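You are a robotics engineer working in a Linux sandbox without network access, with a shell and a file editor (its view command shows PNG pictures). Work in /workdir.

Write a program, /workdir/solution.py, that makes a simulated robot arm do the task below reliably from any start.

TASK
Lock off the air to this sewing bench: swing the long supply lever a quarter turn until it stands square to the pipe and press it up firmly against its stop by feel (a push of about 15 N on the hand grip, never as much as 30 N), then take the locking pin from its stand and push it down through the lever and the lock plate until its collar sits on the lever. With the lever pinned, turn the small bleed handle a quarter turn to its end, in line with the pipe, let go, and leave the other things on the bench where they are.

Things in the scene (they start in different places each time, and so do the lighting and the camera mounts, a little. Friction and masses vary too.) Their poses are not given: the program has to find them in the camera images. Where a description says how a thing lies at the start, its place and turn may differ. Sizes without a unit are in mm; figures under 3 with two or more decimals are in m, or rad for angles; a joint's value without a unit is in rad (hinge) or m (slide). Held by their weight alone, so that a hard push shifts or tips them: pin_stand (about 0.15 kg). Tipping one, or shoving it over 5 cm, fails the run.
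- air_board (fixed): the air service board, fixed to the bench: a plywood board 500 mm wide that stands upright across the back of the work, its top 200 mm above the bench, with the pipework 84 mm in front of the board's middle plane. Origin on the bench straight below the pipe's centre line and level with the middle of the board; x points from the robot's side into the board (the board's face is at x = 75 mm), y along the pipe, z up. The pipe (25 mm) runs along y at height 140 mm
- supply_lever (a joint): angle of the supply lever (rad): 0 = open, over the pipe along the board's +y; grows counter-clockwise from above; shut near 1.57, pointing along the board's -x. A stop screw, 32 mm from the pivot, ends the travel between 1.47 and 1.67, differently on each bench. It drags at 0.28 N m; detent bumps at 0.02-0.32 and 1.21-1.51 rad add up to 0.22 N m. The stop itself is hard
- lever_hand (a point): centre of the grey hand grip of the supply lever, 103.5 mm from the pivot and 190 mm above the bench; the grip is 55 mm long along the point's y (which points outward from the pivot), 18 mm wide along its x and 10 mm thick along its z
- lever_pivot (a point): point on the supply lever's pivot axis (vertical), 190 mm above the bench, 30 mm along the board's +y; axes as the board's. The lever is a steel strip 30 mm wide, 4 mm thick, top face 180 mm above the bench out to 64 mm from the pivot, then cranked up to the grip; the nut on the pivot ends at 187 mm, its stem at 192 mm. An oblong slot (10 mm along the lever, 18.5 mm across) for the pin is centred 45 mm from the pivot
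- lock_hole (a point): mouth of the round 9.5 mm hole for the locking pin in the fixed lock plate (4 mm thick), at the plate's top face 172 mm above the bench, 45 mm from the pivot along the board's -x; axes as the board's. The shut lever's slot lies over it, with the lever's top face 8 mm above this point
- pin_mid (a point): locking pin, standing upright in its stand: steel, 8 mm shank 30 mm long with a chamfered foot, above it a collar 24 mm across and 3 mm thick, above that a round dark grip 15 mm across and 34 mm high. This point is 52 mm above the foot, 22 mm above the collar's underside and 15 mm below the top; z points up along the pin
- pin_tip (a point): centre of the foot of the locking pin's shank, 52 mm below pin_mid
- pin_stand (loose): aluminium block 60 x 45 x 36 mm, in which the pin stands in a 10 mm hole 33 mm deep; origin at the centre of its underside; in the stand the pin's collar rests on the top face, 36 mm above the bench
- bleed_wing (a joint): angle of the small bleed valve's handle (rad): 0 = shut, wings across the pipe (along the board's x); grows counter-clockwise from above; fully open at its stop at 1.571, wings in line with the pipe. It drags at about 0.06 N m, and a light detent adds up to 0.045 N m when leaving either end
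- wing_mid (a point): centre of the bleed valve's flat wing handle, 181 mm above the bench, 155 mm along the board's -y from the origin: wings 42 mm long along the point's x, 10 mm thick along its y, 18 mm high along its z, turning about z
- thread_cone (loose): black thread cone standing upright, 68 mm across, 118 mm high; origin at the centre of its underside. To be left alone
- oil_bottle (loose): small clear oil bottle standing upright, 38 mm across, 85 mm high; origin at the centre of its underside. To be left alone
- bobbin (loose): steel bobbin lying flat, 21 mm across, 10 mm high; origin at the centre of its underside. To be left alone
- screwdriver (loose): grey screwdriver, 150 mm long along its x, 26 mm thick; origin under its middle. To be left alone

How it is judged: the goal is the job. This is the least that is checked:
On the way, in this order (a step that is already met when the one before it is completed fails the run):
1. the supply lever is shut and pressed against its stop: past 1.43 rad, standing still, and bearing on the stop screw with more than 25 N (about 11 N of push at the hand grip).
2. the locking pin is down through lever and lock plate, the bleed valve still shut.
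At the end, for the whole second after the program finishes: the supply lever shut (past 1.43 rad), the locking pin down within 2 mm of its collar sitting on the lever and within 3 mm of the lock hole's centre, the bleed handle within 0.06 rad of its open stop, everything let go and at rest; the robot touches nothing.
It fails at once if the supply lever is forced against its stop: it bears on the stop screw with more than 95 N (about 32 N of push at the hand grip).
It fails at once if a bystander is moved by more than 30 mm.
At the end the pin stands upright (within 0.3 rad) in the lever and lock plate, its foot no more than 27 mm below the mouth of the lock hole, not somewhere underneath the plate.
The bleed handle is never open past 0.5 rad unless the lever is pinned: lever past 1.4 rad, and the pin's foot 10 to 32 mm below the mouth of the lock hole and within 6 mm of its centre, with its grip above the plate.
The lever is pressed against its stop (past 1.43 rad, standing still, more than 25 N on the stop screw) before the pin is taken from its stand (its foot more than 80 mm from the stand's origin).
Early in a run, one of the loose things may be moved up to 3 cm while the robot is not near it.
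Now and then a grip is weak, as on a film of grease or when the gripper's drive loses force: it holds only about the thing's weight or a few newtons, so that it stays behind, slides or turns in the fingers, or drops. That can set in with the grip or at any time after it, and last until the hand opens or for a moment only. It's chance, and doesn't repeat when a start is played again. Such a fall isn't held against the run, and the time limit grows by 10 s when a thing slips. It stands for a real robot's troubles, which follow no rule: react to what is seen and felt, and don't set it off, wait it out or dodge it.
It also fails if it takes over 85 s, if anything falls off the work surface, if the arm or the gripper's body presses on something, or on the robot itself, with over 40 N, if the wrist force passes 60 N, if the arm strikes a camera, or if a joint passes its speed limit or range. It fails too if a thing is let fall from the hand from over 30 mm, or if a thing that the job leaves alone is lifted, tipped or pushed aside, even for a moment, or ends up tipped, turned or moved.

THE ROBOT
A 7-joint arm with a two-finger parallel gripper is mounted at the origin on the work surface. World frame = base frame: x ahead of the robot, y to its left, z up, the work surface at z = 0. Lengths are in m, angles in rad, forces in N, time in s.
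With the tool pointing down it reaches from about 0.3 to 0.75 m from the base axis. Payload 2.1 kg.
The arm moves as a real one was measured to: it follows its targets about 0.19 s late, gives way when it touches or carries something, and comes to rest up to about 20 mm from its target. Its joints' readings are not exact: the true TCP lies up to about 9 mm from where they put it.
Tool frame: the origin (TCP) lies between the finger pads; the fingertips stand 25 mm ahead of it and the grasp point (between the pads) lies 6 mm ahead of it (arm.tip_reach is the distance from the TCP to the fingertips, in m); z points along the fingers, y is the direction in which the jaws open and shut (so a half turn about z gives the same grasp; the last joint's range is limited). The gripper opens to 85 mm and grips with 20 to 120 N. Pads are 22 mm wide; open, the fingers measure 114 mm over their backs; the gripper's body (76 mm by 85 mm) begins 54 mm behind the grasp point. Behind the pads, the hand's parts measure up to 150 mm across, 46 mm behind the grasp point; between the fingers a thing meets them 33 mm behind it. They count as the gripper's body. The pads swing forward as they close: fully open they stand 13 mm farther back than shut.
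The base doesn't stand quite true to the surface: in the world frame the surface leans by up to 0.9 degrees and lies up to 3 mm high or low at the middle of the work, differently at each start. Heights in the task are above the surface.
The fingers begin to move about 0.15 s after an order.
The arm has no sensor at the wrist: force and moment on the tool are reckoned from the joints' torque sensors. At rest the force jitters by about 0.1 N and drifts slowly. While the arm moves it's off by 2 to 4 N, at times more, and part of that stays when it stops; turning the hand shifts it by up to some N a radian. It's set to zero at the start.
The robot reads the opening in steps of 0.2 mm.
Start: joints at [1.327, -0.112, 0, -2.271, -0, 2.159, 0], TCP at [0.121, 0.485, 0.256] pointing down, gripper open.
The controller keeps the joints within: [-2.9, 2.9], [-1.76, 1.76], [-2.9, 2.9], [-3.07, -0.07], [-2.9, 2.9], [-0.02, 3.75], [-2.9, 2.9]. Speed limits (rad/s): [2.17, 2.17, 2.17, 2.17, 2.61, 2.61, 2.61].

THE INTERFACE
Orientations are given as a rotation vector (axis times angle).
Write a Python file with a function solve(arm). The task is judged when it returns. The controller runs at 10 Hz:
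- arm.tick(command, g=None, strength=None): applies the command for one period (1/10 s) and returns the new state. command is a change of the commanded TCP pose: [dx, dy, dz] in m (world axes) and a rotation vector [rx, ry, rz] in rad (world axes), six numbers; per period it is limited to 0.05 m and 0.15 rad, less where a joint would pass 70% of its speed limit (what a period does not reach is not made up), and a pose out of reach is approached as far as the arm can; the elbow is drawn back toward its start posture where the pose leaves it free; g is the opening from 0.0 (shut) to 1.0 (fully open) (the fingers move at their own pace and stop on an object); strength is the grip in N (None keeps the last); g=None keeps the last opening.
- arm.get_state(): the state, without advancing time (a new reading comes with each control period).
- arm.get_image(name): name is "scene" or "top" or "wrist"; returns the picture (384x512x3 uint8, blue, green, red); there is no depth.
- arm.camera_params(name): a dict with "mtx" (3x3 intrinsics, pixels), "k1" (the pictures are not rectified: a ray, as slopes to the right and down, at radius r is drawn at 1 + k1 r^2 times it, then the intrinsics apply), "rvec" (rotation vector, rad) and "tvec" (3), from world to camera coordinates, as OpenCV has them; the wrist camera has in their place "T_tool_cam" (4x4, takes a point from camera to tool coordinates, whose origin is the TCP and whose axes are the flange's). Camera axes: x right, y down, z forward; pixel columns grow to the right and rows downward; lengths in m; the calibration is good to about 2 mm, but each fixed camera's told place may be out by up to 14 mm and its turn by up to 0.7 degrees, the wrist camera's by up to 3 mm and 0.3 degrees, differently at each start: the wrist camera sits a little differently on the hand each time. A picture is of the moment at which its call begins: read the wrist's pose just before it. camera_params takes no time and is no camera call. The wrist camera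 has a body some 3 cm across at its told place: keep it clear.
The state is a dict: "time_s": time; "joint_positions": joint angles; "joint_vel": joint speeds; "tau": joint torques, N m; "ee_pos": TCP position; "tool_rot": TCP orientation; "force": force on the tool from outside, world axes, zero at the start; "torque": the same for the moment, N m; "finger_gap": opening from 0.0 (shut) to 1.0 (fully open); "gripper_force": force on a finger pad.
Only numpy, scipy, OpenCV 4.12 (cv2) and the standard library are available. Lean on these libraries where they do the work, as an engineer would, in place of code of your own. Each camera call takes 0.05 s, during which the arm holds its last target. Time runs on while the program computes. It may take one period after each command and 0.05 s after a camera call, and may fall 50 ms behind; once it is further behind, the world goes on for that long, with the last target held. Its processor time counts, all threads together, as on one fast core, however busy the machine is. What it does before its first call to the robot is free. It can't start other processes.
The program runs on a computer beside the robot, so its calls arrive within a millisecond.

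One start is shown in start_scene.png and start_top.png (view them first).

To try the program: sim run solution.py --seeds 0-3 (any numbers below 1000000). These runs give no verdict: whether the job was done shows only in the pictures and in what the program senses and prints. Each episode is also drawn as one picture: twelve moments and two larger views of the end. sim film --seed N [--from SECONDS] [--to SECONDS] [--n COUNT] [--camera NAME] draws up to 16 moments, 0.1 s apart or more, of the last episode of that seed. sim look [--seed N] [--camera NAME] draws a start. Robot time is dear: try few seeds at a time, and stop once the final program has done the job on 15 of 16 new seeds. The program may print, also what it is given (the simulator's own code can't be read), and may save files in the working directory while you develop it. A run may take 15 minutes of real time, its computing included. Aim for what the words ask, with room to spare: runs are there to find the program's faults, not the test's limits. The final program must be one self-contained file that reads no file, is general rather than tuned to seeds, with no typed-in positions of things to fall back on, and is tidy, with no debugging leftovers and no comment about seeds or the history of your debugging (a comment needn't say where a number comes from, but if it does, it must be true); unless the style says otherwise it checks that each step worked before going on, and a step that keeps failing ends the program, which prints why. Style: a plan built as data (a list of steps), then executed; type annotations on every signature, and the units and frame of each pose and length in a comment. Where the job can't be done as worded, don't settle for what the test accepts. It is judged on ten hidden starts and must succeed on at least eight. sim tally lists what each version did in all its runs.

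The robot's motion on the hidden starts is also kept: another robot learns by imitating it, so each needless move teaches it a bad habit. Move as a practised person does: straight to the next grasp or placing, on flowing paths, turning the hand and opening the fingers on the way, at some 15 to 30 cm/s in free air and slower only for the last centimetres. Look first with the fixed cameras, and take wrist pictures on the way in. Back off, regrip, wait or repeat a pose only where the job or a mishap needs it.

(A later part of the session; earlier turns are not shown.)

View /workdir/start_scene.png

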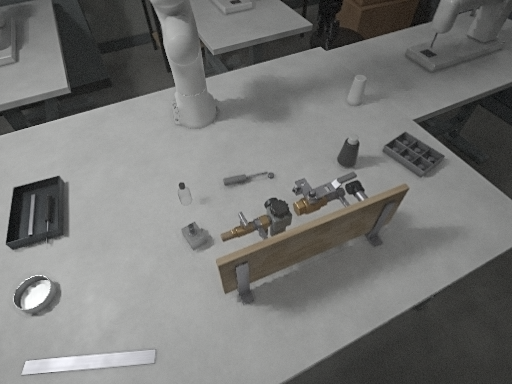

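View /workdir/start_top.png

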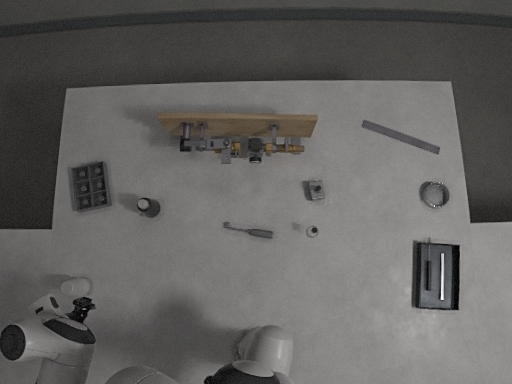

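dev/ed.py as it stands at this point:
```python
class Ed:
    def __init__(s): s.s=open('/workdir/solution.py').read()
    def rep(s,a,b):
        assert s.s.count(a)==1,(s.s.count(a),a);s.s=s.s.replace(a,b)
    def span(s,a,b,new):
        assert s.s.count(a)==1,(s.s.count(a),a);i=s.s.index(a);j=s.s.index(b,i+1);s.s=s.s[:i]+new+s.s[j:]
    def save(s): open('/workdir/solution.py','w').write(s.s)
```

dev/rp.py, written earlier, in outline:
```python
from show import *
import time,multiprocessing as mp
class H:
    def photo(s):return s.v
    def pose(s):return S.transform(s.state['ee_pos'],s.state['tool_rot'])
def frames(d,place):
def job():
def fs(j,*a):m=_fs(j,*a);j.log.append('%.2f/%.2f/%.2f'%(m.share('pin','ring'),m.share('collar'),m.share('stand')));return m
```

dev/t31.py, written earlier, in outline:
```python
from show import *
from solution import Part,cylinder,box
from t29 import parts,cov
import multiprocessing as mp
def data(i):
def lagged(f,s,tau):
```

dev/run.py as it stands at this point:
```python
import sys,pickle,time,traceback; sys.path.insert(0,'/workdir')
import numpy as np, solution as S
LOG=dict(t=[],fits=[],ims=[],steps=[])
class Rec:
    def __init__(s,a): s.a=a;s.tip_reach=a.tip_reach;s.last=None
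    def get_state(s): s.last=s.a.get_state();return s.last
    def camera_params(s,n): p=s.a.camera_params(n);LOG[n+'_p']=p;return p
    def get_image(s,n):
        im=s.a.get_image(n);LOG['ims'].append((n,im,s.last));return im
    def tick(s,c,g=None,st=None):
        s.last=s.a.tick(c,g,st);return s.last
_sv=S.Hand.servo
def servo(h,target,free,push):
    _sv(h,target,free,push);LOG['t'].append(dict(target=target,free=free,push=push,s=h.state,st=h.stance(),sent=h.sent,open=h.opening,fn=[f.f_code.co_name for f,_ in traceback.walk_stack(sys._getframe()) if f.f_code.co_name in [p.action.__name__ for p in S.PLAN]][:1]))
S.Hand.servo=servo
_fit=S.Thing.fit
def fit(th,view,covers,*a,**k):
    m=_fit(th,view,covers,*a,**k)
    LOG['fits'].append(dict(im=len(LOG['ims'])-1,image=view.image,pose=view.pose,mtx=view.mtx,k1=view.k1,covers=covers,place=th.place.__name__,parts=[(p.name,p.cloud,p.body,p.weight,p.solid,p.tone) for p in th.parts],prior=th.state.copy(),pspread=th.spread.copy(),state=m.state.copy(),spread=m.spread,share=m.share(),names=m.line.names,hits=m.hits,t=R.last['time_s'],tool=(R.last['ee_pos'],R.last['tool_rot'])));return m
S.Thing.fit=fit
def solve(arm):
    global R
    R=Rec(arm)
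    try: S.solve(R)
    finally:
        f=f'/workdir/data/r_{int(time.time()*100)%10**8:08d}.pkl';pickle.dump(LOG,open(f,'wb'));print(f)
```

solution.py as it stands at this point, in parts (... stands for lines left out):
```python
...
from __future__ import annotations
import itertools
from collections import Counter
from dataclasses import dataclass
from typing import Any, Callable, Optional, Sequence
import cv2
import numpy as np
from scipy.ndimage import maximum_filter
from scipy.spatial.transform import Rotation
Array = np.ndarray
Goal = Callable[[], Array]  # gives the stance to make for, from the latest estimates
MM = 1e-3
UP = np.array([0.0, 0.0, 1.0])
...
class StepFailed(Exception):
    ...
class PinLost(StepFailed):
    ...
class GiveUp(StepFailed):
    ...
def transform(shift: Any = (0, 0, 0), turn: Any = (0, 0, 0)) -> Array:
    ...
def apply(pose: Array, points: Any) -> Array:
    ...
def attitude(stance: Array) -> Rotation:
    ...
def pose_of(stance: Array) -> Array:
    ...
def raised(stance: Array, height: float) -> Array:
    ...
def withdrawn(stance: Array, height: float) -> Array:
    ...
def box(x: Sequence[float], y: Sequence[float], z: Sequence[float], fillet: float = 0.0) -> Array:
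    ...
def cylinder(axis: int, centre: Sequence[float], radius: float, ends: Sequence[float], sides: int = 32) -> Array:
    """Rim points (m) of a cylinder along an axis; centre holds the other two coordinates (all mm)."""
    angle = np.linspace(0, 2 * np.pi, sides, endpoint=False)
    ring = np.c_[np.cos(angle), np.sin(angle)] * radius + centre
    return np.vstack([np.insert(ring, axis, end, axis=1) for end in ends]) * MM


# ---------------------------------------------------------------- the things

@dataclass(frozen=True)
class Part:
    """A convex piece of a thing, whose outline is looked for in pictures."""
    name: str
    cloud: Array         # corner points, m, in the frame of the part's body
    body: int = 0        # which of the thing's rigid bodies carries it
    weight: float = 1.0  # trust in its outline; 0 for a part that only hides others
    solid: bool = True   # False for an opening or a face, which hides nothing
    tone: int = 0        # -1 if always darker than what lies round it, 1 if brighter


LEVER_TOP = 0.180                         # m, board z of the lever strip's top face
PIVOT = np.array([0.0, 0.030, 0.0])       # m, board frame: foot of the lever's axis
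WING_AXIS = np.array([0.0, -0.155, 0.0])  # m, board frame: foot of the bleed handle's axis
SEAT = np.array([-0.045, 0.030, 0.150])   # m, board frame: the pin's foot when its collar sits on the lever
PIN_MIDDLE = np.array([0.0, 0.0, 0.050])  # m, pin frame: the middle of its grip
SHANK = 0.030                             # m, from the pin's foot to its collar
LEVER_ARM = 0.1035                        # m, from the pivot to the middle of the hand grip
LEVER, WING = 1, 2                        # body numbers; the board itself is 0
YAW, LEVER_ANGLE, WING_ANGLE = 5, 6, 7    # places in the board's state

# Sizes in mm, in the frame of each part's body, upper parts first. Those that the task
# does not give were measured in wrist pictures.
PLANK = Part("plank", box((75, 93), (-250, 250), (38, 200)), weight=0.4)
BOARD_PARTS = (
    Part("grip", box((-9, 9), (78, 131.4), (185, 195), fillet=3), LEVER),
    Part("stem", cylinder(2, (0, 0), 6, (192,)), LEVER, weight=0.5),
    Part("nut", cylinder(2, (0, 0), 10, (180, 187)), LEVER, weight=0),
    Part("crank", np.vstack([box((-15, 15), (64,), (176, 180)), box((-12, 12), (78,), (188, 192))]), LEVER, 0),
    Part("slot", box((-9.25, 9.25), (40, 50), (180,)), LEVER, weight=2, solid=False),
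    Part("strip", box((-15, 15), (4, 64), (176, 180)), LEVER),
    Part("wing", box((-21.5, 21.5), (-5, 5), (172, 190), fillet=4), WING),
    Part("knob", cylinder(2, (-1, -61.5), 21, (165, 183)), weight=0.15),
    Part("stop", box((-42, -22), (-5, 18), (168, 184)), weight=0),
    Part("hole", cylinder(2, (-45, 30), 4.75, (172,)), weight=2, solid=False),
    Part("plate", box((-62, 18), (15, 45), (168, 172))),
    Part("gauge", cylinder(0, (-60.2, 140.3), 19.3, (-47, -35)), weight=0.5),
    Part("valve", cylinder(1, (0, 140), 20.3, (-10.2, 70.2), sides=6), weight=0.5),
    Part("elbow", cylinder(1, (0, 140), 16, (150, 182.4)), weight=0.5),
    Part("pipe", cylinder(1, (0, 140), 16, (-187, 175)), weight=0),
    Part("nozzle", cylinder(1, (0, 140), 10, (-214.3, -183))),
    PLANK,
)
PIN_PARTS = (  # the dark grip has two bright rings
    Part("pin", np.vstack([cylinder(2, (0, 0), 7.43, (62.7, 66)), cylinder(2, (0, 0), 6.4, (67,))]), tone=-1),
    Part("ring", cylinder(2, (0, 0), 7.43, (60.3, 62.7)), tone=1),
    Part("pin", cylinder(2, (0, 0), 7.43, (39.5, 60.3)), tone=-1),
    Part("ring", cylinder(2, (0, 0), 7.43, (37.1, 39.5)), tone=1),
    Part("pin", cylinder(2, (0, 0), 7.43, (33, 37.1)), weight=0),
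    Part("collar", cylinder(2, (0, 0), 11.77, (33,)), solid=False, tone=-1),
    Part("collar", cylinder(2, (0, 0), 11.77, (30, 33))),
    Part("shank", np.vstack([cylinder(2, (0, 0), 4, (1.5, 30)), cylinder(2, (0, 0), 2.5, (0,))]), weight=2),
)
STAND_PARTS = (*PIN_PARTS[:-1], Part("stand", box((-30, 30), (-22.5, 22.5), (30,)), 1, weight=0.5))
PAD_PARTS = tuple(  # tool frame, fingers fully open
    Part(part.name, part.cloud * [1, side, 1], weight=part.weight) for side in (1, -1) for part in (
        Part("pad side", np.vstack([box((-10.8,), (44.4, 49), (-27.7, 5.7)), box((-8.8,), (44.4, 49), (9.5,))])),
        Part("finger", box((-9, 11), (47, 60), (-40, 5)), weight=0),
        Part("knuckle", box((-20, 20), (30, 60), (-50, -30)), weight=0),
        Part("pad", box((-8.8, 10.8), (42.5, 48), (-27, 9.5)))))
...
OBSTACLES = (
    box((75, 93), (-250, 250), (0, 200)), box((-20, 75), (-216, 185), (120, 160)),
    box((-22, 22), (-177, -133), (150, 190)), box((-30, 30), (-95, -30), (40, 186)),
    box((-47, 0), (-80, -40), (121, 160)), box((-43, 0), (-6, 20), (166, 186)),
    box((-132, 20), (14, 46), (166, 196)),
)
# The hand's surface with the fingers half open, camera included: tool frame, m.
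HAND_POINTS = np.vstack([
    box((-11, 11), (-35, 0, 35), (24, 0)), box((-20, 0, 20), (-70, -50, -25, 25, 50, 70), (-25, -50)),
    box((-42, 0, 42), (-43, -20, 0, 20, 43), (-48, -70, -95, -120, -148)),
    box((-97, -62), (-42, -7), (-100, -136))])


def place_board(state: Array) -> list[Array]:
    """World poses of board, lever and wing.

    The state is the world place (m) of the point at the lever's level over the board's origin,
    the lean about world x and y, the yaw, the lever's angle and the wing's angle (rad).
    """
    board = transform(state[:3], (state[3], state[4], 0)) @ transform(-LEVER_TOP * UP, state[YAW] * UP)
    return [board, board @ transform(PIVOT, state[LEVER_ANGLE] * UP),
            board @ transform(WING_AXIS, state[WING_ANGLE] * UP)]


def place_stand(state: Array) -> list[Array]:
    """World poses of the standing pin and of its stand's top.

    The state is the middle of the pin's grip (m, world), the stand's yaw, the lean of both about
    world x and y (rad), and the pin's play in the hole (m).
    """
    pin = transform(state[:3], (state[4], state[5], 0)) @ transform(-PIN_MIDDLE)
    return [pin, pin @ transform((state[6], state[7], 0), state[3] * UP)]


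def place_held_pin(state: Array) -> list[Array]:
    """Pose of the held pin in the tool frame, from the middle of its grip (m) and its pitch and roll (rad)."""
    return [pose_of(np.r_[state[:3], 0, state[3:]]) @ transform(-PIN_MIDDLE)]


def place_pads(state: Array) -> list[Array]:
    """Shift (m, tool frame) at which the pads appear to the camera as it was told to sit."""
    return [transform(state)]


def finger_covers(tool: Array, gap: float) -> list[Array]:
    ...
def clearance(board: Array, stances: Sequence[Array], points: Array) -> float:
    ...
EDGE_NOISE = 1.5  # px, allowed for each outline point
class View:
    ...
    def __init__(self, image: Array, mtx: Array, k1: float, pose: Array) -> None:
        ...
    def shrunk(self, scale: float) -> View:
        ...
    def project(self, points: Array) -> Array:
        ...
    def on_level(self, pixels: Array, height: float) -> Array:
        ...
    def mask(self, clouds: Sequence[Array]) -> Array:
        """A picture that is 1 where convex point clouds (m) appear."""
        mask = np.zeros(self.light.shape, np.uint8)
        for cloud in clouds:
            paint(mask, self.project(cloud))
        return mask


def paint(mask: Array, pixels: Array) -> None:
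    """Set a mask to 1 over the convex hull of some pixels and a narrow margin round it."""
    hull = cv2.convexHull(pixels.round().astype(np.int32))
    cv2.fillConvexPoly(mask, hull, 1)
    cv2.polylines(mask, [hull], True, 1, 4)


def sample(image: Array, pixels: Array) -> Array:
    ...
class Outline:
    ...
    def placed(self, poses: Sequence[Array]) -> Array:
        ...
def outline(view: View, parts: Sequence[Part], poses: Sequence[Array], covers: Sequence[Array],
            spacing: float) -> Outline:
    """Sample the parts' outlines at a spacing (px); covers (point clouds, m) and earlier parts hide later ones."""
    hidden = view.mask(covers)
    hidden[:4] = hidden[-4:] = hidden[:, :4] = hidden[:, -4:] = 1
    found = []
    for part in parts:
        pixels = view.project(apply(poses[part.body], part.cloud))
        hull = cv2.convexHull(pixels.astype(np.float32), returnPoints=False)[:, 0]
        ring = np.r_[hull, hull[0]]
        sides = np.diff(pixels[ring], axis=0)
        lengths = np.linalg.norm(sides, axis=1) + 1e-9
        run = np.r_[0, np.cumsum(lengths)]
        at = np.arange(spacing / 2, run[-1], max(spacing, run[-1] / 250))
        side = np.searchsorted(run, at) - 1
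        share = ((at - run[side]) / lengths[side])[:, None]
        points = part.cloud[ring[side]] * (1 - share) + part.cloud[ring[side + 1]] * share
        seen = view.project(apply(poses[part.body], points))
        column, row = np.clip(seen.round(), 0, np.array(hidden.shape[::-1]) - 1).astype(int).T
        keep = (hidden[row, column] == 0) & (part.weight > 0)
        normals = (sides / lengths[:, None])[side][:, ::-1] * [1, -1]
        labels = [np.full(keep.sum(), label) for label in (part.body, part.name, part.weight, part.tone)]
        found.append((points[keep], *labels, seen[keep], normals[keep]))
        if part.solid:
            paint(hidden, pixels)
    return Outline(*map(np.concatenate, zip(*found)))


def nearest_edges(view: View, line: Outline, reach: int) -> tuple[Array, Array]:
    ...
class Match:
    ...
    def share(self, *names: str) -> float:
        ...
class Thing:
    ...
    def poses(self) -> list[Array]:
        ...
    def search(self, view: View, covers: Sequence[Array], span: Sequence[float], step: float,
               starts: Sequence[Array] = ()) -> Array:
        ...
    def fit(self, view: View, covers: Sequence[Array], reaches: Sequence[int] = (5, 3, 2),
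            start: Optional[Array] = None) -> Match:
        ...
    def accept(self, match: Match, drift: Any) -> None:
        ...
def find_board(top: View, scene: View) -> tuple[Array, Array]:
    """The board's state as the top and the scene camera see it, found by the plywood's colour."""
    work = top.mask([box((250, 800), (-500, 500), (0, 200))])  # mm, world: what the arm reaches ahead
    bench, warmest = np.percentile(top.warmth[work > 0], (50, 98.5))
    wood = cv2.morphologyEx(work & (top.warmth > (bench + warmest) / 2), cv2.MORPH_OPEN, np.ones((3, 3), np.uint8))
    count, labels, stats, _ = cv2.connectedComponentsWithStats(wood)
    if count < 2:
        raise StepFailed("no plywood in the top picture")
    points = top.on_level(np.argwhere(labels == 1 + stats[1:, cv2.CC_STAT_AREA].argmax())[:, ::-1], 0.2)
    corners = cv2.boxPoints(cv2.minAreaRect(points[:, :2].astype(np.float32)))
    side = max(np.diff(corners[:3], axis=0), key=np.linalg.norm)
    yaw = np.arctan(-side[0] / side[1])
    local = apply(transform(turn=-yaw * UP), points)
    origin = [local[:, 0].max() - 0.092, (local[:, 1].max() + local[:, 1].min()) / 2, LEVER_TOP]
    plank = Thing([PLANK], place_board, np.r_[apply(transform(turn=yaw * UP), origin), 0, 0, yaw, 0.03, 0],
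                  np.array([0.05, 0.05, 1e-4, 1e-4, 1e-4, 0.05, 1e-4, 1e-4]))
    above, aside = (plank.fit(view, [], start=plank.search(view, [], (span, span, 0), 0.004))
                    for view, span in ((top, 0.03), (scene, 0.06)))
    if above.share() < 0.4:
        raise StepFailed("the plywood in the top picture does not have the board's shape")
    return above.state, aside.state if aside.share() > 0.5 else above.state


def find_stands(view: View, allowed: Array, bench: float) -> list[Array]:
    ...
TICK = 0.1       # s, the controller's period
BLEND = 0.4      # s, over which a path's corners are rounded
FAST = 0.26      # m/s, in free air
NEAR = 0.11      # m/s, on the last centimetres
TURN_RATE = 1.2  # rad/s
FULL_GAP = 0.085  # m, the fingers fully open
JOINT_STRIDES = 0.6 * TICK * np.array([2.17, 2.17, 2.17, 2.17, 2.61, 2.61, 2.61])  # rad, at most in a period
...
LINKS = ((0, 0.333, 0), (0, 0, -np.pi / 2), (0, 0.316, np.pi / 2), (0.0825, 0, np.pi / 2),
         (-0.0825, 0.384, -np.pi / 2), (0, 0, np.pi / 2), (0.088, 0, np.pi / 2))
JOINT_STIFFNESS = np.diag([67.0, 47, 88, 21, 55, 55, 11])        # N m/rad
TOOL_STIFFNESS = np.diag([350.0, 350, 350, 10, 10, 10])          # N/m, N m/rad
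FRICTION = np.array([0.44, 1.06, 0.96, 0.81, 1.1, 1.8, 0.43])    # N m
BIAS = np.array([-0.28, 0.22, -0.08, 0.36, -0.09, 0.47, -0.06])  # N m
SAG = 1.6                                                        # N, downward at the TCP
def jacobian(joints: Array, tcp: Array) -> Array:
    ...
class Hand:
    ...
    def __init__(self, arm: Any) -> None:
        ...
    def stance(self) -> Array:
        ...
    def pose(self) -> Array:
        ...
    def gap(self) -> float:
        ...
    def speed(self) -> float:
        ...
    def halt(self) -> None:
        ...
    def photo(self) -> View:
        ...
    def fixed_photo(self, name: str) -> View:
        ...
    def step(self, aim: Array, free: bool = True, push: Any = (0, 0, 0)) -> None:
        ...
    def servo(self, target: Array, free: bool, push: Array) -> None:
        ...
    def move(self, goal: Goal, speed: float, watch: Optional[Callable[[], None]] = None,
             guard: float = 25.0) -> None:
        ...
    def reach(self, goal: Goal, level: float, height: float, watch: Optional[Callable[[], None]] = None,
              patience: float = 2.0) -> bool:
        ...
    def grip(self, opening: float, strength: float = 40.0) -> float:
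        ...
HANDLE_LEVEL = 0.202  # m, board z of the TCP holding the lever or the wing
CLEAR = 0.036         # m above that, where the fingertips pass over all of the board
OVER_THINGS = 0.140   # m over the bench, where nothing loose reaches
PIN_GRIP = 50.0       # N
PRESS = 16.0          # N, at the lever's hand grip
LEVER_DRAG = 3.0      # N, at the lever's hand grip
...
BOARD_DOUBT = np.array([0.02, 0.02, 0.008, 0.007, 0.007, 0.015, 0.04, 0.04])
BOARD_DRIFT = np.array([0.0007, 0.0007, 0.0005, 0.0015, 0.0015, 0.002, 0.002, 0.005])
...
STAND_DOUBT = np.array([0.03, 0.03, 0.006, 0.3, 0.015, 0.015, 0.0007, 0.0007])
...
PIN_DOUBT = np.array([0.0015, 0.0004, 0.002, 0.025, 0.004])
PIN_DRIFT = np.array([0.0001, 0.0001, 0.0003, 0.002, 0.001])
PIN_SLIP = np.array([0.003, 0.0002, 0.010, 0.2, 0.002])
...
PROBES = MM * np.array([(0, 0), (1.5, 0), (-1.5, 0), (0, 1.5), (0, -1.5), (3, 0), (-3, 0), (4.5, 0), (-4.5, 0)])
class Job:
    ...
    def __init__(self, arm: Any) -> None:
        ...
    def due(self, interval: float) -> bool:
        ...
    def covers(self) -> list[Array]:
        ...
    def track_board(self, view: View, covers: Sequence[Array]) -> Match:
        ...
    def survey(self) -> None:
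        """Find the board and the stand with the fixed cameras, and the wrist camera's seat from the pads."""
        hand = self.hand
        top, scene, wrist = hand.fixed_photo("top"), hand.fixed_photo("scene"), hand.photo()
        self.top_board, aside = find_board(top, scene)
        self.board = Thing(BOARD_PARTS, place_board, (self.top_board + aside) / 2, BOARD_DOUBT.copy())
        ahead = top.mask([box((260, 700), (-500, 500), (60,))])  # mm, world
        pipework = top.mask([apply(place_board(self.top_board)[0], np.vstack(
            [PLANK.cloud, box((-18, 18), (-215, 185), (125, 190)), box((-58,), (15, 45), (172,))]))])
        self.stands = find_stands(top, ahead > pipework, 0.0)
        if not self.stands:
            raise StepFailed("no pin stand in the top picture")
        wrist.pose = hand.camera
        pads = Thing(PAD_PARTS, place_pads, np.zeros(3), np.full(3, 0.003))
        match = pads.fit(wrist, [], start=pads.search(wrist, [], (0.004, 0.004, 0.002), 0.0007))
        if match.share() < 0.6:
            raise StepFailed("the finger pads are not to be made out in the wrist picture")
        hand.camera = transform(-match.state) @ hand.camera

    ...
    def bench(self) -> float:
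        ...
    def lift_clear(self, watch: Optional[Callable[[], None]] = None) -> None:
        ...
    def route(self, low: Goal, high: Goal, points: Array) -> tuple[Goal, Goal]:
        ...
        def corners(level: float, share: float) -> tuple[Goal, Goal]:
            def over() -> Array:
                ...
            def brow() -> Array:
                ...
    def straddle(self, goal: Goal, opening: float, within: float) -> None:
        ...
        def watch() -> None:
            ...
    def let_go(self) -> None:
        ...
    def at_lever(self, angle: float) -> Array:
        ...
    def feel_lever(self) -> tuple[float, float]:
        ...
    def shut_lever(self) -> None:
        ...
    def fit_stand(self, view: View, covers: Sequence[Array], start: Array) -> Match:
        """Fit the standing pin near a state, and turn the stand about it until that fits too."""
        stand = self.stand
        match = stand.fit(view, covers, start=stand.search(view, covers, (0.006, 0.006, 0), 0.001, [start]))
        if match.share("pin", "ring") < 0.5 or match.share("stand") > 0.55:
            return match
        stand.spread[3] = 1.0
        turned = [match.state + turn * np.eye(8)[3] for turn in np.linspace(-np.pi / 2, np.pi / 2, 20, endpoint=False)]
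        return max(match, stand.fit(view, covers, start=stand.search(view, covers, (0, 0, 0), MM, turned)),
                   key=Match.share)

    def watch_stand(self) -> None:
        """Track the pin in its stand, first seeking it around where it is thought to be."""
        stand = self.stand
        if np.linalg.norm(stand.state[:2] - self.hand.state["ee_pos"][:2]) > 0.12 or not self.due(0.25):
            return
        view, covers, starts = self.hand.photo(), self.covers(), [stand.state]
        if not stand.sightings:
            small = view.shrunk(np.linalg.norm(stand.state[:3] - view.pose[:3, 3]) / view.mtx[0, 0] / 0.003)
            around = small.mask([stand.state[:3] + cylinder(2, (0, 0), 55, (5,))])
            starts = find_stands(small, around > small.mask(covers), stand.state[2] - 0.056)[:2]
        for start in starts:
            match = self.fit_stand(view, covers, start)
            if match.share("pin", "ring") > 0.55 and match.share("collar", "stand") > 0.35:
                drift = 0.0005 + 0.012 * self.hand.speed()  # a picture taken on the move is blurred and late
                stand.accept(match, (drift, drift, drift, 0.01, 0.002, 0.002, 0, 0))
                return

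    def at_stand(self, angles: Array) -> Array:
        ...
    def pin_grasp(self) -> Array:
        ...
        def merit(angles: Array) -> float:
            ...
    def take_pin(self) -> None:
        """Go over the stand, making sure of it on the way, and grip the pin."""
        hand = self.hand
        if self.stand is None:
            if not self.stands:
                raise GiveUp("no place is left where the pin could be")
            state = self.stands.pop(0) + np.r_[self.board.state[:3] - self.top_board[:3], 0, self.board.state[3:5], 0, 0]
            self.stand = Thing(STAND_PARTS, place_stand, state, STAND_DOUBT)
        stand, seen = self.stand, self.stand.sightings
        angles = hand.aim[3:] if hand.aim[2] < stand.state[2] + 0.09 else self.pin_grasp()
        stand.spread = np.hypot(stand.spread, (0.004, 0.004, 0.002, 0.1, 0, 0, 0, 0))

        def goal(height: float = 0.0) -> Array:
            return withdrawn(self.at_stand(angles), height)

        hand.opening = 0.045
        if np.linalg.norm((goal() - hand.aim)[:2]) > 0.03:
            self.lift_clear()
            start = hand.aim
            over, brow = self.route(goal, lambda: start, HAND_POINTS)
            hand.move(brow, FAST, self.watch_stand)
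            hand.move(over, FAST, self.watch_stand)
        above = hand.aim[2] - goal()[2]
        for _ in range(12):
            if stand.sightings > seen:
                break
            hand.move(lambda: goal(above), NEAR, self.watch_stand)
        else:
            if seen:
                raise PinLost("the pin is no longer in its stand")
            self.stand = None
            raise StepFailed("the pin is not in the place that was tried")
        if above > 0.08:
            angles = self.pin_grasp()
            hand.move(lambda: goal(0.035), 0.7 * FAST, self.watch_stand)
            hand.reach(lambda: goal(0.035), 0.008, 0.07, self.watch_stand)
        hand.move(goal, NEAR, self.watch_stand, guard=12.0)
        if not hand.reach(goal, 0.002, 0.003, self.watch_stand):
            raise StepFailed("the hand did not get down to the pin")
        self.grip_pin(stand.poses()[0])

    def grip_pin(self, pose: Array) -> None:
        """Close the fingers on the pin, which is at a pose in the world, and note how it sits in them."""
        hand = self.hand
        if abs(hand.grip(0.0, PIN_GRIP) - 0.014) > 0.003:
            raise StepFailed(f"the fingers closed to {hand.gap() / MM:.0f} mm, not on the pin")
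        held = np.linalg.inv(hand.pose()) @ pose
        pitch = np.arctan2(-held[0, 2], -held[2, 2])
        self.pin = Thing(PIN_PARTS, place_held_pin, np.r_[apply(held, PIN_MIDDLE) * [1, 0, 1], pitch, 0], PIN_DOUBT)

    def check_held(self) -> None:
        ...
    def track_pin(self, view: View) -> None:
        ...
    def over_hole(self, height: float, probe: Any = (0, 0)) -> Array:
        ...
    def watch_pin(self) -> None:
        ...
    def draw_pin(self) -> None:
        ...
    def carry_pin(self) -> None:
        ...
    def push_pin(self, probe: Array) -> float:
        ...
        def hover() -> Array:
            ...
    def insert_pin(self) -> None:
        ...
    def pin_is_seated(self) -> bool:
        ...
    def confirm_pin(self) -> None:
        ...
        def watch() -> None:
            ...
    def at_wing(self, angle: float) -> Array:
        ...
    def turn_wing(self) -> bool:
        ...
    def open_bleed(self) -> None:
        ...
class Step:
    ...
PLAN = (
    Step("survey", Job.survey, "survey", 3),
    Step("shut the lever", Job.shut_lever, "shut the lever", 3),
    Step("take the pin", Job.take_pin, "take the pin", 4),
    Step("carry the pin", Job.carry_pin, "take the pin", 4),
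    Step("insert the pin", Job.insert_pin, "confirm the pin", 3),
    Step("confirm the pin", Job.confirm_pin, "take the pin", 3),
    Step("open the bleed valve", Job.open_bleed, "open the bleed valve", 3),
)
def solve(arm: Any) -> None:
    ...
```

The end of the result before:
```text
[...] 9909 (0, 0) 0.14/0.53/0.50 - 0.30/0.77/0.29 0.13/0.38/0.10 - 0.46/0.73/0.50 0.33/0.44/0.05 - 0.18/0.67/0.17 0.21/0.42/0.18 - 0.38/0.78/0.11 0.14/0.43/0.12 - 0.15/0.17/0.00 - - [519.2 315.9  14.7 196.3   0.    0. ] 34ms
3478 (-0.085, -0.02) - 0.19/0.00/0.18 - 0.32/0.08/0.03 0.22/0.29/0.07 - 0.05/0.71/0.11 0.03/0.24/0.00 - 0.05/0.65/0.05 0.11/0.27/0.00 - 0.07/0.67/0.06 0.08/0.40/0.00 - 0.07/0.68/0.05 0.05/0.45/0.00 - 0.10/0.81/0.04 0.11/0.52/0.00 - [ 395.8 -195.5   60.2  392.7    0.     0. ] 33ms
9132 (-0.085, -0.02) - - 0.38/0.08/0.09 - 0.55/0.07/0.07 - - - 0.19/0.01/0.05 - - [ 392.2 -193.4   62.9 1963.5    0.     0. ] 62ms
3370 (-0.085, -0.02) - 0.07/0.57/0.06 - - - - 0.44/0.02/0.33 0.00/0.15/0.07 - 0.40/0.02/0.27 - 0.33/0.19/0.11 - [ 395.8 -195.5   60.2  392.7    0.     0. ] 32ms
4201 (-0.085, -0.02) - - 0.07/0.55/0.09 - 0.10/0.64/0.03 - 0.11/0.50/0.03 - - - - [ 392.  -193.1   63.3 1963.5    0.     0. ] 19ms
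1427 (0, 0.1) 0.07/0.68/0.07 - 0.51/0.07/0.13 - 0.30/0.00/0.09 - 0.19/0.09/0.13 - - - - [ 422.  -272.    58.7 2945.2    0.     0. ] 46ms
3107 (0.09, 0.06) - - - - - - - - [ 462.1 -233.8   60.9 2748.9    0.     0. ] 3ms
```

```bash
cd /workdir/dev; python3 - <<'E'
from ed import Ed
e=Ed()
e.rep('''match.share("pin", "ring") > 0.55 and match.share("collar", "stand") > 0.35:''','''match.share("pin", "ring") > 0.45 and match.share("collar") > 0.35:''')
e.rep('''match.share("pin", "ring") < 0.5 or''','''match.share("pin", "ring") < 0.45 or''')
e.save()
s=open('run.py').read()
s=s.replace("        f=f'/workdir/data","        LOG['ims']=[x if x[0]!='wrist' or i<70 else (x[0],None,x[2]) for i,x in enumerate(LOG['ims'])];keep={id(x[1]) for x in LOG['ims']}\n        if len(LOG['ims'])>95:LOG['fits']=[q for q in LOG['fits'] if q['im']<85]\n        f=f'/workdir/data")
open('run.py','w').write(s)
E
cat > rp2.py <<'E'
from rp import *
from t31 import D,KS
def held(i):
    d=load(KS[i]);F=frames(d,'place_held_pin');true=D[i][2];o=KS[i]
    pr=F[0][0]['prior'];foot=lambda s:S.place_held_pin(s)[0][:3,3]
    for dx in([0,0,0,0,0],[0,0,-.004,0,0],[0,0,-.009,0,0],[0,0,-.016,0,0],[0,0,-.004,.25,0],[.002,0,-.008,-.35,0]):
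        j=job();j.hand.camera=F[0][0]['pose'];j.pin=S.Thing(S.PIN_PARTS,S.place_held_pin,(true+dx if any(dx) else pr),S.PIN_DOUBT if not any(dx) else S.PIN_DOUBT/5);T=[]
        for f,s in (F[:9] if not any(dx) else F[3:7]):t=time.process_time();j.track_pin(view(f));T.append(time.process_time()-t)
        o+=f' {((foot(j.pin.state)-foot(true))*1e3).round(1)}{j.pin.sightings}'
    o+=' %.0fms'%(max(T)*1e3)
    for f,s in frames(d,'place_stand'):
        if f['parts'][-1][0]!='stand':
            j=job();j.hand.v=view(f);j.hand.state=s;j.board=S.Thing([],S.place_board,[g for g in d['fits'] if g['place']=='place_board' and g['t']<f['t']][-1]['state'],0)
            _f=S.Thing.fit;M=[];S.Thing.fit=lambda *a,**k:(M.append(_f(*a,**k)),M[-1])[1];r=j.pin_is_seated();S.Thing.fit=_f;o+=f"\n    seated {r} {M[0].share('pin','ring'):.2f} {M[0].share('collar'):.2f} {((M[0].state[:3]-S.apply(j.board.poses()[0],S.SEAT+S.PIN_MIDDLE))*1e3).round(1)}"
    return o
for o in mp.get_context('fork').Pool(4).map(held,range(8)):print(o)
E
OMP_NUM_THREADS=1 python3 rp2.py
```

```text
9132 [-0.1 -0.  -0.3]8 [0.1 0.  0. ]4 [0. 0. 0.]4 [ 0.  0. -0.]4 [0.1 0.  0. ]4 [0.1 0.  0.1]4 49ms
3107 [-0.3 -0.1 -0.7]8 [0.1 0.1 0.3]2 [0.1 0.  0.2]2 [0.  0.  0.1]4 [12.3 -0.  -5.8]0 [-15.2   0.  -10.7]0 41ms
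    seated True 0.82 0.40 [-0.7  0.7  0.6]
1126 [-0.1  0.  -0.1]7 [0.1 0.  0.1]4 [0.1 0.  0.1]4 [0.1 0.  0. ]4 [0.1 0.  0.1]4 [0.1 0.1 0.3]4 42ms
1202 [-0.5 -0.2 -1.4]8 [-0. -0.  0.]3 [-0. -0.  0.]3 [-0.  -0.  -0.1]3 [ 0. -0.  0.]3 [0.3 0.  0.2]2 46ms
3208 [0.3 0.1 0.8]8 [-0.  -0.1 -0. ]4 [-0.  -0.1 -0.1]4 [-0.1 -0.1 -0.2]4 [-0.  -0.1 -0.1]4 [ 0.  -0.   0.1]4 46ms
    seated True 0.78 0.35 [ 0.2 -0.1 -0.4]
3454 [ 0.1  0.  -0.1]2 [ 0.1 -0.  -0.2]1 [ 0.1 -0.  -0.3]1 [ 0.  -0.  -0.4]1 [ 0.1 -0.  -0.2]1 [-15.2   0.  -10.9]0 41ms
    seated True 0.69 0.47 [ 0.4  0.7 -0.4]
4201 [0.7 0.3 2. ]9 [0.1 0.  0.2]3 [0.  0.  0.2]3 [0.  0.  0.1]3 [12.3 -0.  -5.7]0 [0.1 0.1 0.4]3 41ms
    seated True 0.92 0.74 [0.  1.2 0.7]
3525 [0.2 0.1 0.7]9 [0.1 0.  0.2]3 [ 0. -0.  0.]4 [ 0.  -0.   0.1]3 [0.1 0.  0.2]3 [0.1 0.  0.4]3 41ms
    seated True 0.85 0.51 [0.  0.4 0.3]
```

```bash
cd /workdir/dev; python3 - <<'E'
from ed import Ed
e=Ed()
e.rep('''def paint(mask: Array, pixels: Array) -> None:
    """Set a mask to 1 over the convex hull of some pixels and a narrow margin round it."""''','''def paint(mask: Array, pixels: Array, margin: int = 2) -> None:
    """Set a mask to 1 over the convex hull of some pixels and a margin (px) round it."""''')
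e.rep("cv2.polylines(mask, [hull], True, 1, 4)","cv2.polylines(mask, [hull], True, 1, 2 * margin)")
e.rep("paint(hidden, pixels)","paint(hidden, pixels, 1 if part.tone else 2)")
e.rep("(60.3, 62.7)), tone=1)","(60.3, 62.7)), weight=2, tone=1)")
e.rep("(37.1, 39.5)), tone=1)","(37.1, 39.5)), weight=2, tone=1)")
e.save()
E
OMP_NUM_THREADS=1 python3 rp2.py;OMP_NUM_THREADS=1 python3 rp.py | cut -c1-220
cat > rp3.py <<'E'
from rp import *
def b(k):
    d=load(k);o=[]
    for f in d['fits']:
        if f['place']=='place_board' and len(f['parts'])>1 and f['share']>.55:
            th=S.Thing(S.BOARD_PARTS,S.place_board,f['prior'],f['pspread']);m=th.fit(view(f),f['covers'],start=f['state']);o.append([f['share'],m.share(),np.linalg.norm(m.state[:3]-f['state'][:3])*1e3,m.share('wing') if f['t']>d['t'][-1]['s']['time_s']-.3 else 0])
        elif f['place']=='place_pads' or f['place']=='place_board' and len(f['parts'])==1:print(k,f['place'],'%.2f %.2f'%(f['share'],thing(f).fit(view(f),f['covers'],start=f['state']).share()),end=' | ')
    o=np.array(o);return f'\n{k} {o.mean(0)} {o.min(0)} {o.max(0)}'
for k in('9132','3107','1126','1202','3208','3454','4201','3478','1427'):print(b(k))
E
python3 rp3.py
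```

```text
9132 [-0.1 -0.  -0.3]8 [0.1 0.  0. ]4 [ 0.  0. -0.]4 [ 0.  0. -0.]4 [0. 0. 0.]4 [0.1 0.  0.2]4 47ms
3107 [-0.2 -0.  -0.1]9 [-0.   0.   0.2]4 [-0.  -0.   0.2]4 [-0.  -0.   0.1]4 [-0.  -0.   0.2]3 [0.  0.  0.4]3 42ms
    seated True 0.87 0.40 [-0.8  0.7  0.7]
1126 [-0.2 -0.  -0.3]9 [ 0.  0. -0.]4 [-0.   0.  -0.1]4 [-0.   0.  -0.1]4 [ 0.  0. -0.]4 [0.  0.1 0.1]4 40ms
1202 [-0.3 -0.1 -0.9]9 [ 0.1 -0.  -0.1]4 [ 0.  -0.  -0.2]4 [ 0.  -0.  -0.2]4 [ 0.1 -0.  -0.1]4 [0.1 0.  0.1]4 39ms
3208 [1.6 0.8 4.7]9 [-0.1 -0.  -0.1]4 [-0.1 -0.1 -0.2]4 [-0.1 -0.1 -0.4]4 [-0.1 -0.1 -0.2]4 [-0. -0.  0.]4 42ms
    seated True 0.81 0.27 [-0.1  0.1 -0.2]
3454 [0.1 0.1 0.2]9 [-0.1 -0.  -0.1]4 [-0.1 -0.  -0.2]4 [-0.2 -0.1 -0.3]4 [-0.1 -0.  -0.2]4 [-0.1 -0.  -0. ]4 45ms
    seated True 0.84 0.24 [-0.3  0.9  0.1]
4201 [0.7 0.3 2. ]9 [0.1 0.  0.2]4 [0.  0.  0.1]4 [0.  0.  0.1]4 [0.1 0.  0.1]4 [0.1 0.1 0.3]4 40ms
    seated True 0.92 0.73 [-0.1  1.2  0.8]
3525 [0.2 0.1 0.7]9 [-0.  0.  0.]4 [-0.1  0.   0. ]4 [-0.1 -0.  -0. ]4 [0.  0.  0.1]3 [0.  0.  0.3]3 41ms
    seated True 0.80 0.54 [-0.4  0.5  0.6]
9132 (0, 0) 0.87/0.50/0.70 + 0.63/0.50/0.77 + 0.55/0.74/0.45 + 0.56/0.92/0.53 + 0.59/0.98/0.79 + 0.55/0.75/0.81 + 0.73/0.58/0.87 + 0.79/0.53/0.86 + [ 472.1 -171.3   62.7  291.3  -21.    -4.4] 55ms
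3107 (0, 0) 0.78/0.79/0.69 + 0.85/0.64/0.60 + 0.62/0.76/0.57 + 0.70/0.74/0.71 + 0.88/0.69/0.92 + 0.89/0.65/0.84 + 0.91/0.54/0.72 + 0.89/0.56/0.71 + [ 380.7 -293.8   52.4 2844.2  -14.   -11.5] 66ms
1126 (0, 0) 0.70/0.67/0.96 + 0.68/0.88/0.87 + 0.77/0.88/0.86 + 0.73/0.80/0.85 + 0.74/0.80/0.93 + 0.80/0.73/0.97 + 0.83/0.69/0.91 + 0.84/0.67/0.85 + [517.9 323.4  63.8 124.2  -3.4 -11.7] 24ms
1202 (0, 0) 0.58/0.58/0.69 + 0.78/0.49/0.89 + 0.74/0.58/0.81 + 0.90/0.82/0.97 + 0.80/0.78/0.95 + 0.88/0.74/0.93 + 0.81/0.73/0.96 + 0.81/0.72/0.93 + [514.8 346.7  60.4 567.5  -0.9 -11.6] 20ms
3208 (0, 0) 0.78/0.63/0.79 + 0.73/0.63/0.94 + 0.74/0.60/0.95 + 0.87/0.65/0.99 + 0.83/0.53/0.74 + 0.83/0.52/0.91 + 0.83/0.45/0.98 + 0.85/0.39/0.98 + [514.2 333.7  61.9 -48.8   1.7 -14.5] 66ms
3454 (0, 0) 0.76/0.89/0.94 + 0.71/0.90/0.94 + 0.70/0.81/0.81 + 0.82/0.70/0.66 + 0.79/0.75/0.97 + 0.85/0.63/0.99 + 0.80/0.64/1.00 + 0.82/0.69/1.00 + [444.6 361.   54.4 472.8  -1.2  -6.1] 23ms
4201 (0, 0) 0.80/0.58/0.79 + 0.47/0.63/0.58 + 0.52/0.62/0.46 + 0.66/0.89/0.63 + 0.50/1.00/0.72 + 0.56/0.87/0.81 + 0.61/0.67/0.88 + 0.67/0.52/0.80 + [ 471.3 -172.6   62.8  289.2  -20.6   -2.7] 61ms
3525 (0, 0) 0.80/0.88/0.66 + 0.79/0.93/0.63 + 0.84/0.76/0.59 + 0.81/0.70/0.71 + 0.85/0.70/0.90 + 0.93/0.66/0.73 + 0.89/0.50/0.66 + 0.88/0.58/0.81 + [ 380.5 -293.8   52.4 2843.6  -13.8  -10.9] 70ms
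3478 (0, 0) 0.95/0.80/0.48 + 0.90/0.81/0.53 + 0.94/0.83/0.55 + 0.91/0.81/0.60 + 0.90/0.86/0.60 + 0.81/0.88/0.56 + 0.87/0.79/0.62 + 0.90/0.86/0.62 + [ 481.3 -181.8   58.   587.4  -22.9   -0.4] 63ms
3370 (0, 0) 1.00/0.76/0.56 + 0.92/0.87/0.74 + 0.95/0.88/0.75 + 0.94/0.91/0.77 + 0.98/0.81/0.86 + 0.93/0.84/0.92 + 0.95/0.84/0.86 + 0.90/0.84/0.84 + [ 478.9 -180.2   59.1  621.7  -24.2    9.9] 60ms
2134 (0, 0) 1.00/0.83/0.37 + 0.91/1.00/0.65 + 0.81/1.00/0.47 + 0.74/0.96/0.51 + 0.86/0.85/0.52 + 0.86/0.75/0.70 + 0.84/0.75/0.90 + 0.81/0.77/0.85 + [ 480.2 -179.4   60.3  617.7  -25.6   -7.5] 62ms
1427 (0, 0) 0.83/0.56/0.71 + 0.87/0.59/0.95 + 0.89/0.64/0.98 + 0.88/0.60/0.88 + 0.88/0.73/0.84 + 0.90/0.64/0.75 + 0.89/0.66/0.87 + [ 420.3 -373.6   59.9 2950.7  -25.1    5.5] 21ms
9909 (0, 0) 0.17/0.52/0.50 - 0.33/0.78/0.29 0.18/0.35/0.13 - 0.44/0.75/0.50 0.35/0.24/0.06 - 0.16/0.60/0.16 0.21/0.42/0.15 - 0.36/0.74/0.08 0.16/0.27/0.09 - 0.12/0.18/0.00 - - [519.2 315.9  14.7 196.3   0.    0. ] 37ms
3478 (-0.085, -0.02) - 0.14/0.00/0.20 - 0.30/0.10/0.03 0.26/0.00/0.09 - 0.04/0.72/0.11 0.05/0.21/0.00 - 0.39/0.15/0.08 0.17/0.35/0.00 - 0.07/0.64/0.06 0.11/0.46/0.00 - 0.07/0.72/0.05 0.06/0.42/0.00 - 0.07/0.81/0.05 0.05/
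9132 (-0.085, -0.02) - - 0.33/0.10/0.05 - 0.53/0.11/0.08 - - - 0.13/0.01/0.06 - - [ 392.2 -193.4   62.9 1963.5    0.     0. ] 59ms
3370 (-0.085, -0.02) - 0.04/0.57/0.04 - - - - 0.42/0.02/0.38 0.19/0.00/0.03 - 0.41/0.00/0.39 - 0.33/0.17/0.13 - [ 395.8 -195.5   60.2  392.7    0.     0. ] 35ms
4201 (-0.085, -0.02) - - 0.07/0.53/0.14 - 0.09/0.64/0.03 - 0.11/0.53/0.01 - - - - [ 392.  -193.1   63.3 1963.5    0.     0. ] 18ms
1427 (0, 0.1) 0.16/0.67/0.08 - 0.44/0.10/0.01 - 0.21/0.00/0.05 - 0.18/0.06/0.07 - - - - [ 422.  -272.    58.7 2945.2    0.     0. ] 20ms
3107 (0.09, 0.06) - - - - - - - - [ 462.1 -233.8   60.9 2748.9    0.     0. ] 3ms
9132 place_board 0.89 0.86 | 9132 place_board 0.89 0.90 | 9132 place_pads 0.89 0.89 | 
9132 [0.7861 0.7819 0.0899 0.    ] [0.5553 0.5027 0.0011 0.    ] [0.8626 0.8518 1.5656 0.    ]
3107 place_board 0.96 0.96 | 3107 place_board 0.88 0.88 | 3107 place_pads 0.88 0.88 | 
3107 [0.8165 0.8131 0.0864 0.0516] [0.6524 0.6586 0.0051 0.    ] [0.9207 0.9255 0.6039 0.9286]
1126 place_board 0.97 0.94 | 1126 place_board 0.85 0.78 | 1126 place_pads 0.86 0.86 | 
1126 [0.7499 0.7951 0.3921 0.0598] [0.5526 0.5534 0.1297 0.    ] [0.8731 0.9264 2.167  0.6667]
1202 place_board 0.88 0.87 | 1202 place_board 0.89 0.89 | 1202 place_pads 0.89 0.89 | 
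1202 [0.7706 0.7972 0.5062 0.0362] [0.5722 0.5925 0.1245 0.    ] [0.9245 0.8928 4.0394 0.8333]
3208 place_board 0.97 0.96 | 3208 place_board 0.89 0.87 | 3208 place_pads 0.88 0.89 | 
3208 [0.8022 0.793  0.0611 0.032 ] [0.6703 0.66   0.001  0.    ] [0.9099 0.9015 0.7548 0.8   ]
3454 place_board 0.97 0.96 | 3454 place_board 0.76 0.76 | 3454 place_pads 0.91 0.91 | 
3454 [0.8032 0.793  0.4003 0.0355] [0.6149 0.6606 0.0022 0.    ] [0.8924 0.8745 7.5692 0.7818]
4201 place_board 0.89 0.86 | 4201 place_board 0.89 0.90 | 4201 place_pads 0.89 0.89 | 
4201 [0.761  0.7632 0.1549 0.0302] [0.558  0.559  0.0014 0.    ] [0.8852 0.8783 2.0057 0.7857]
3478 place_board 0.86 0.85 | 3478 place_board 0.83 0.83 | 3478 place_pads 0.91 0.90 | 
3478 [0.738  0.7338 0.0557 0.    ] [0.6508 0.6681 0.0078 0.    ] [0.7763 0.7724 0.2109 0.    ]
1427 place_board 0.87 0.83 | 1427 place_board 0.71 0.70 | 1427 place_pads 0.89 0.88 | 
1427 [0.8146 0.8074 0.2194 0.    ] [0.6617 0.6248 0.0098 0.    ] [0.9129 0.8883 0.7126 0.    ]
```

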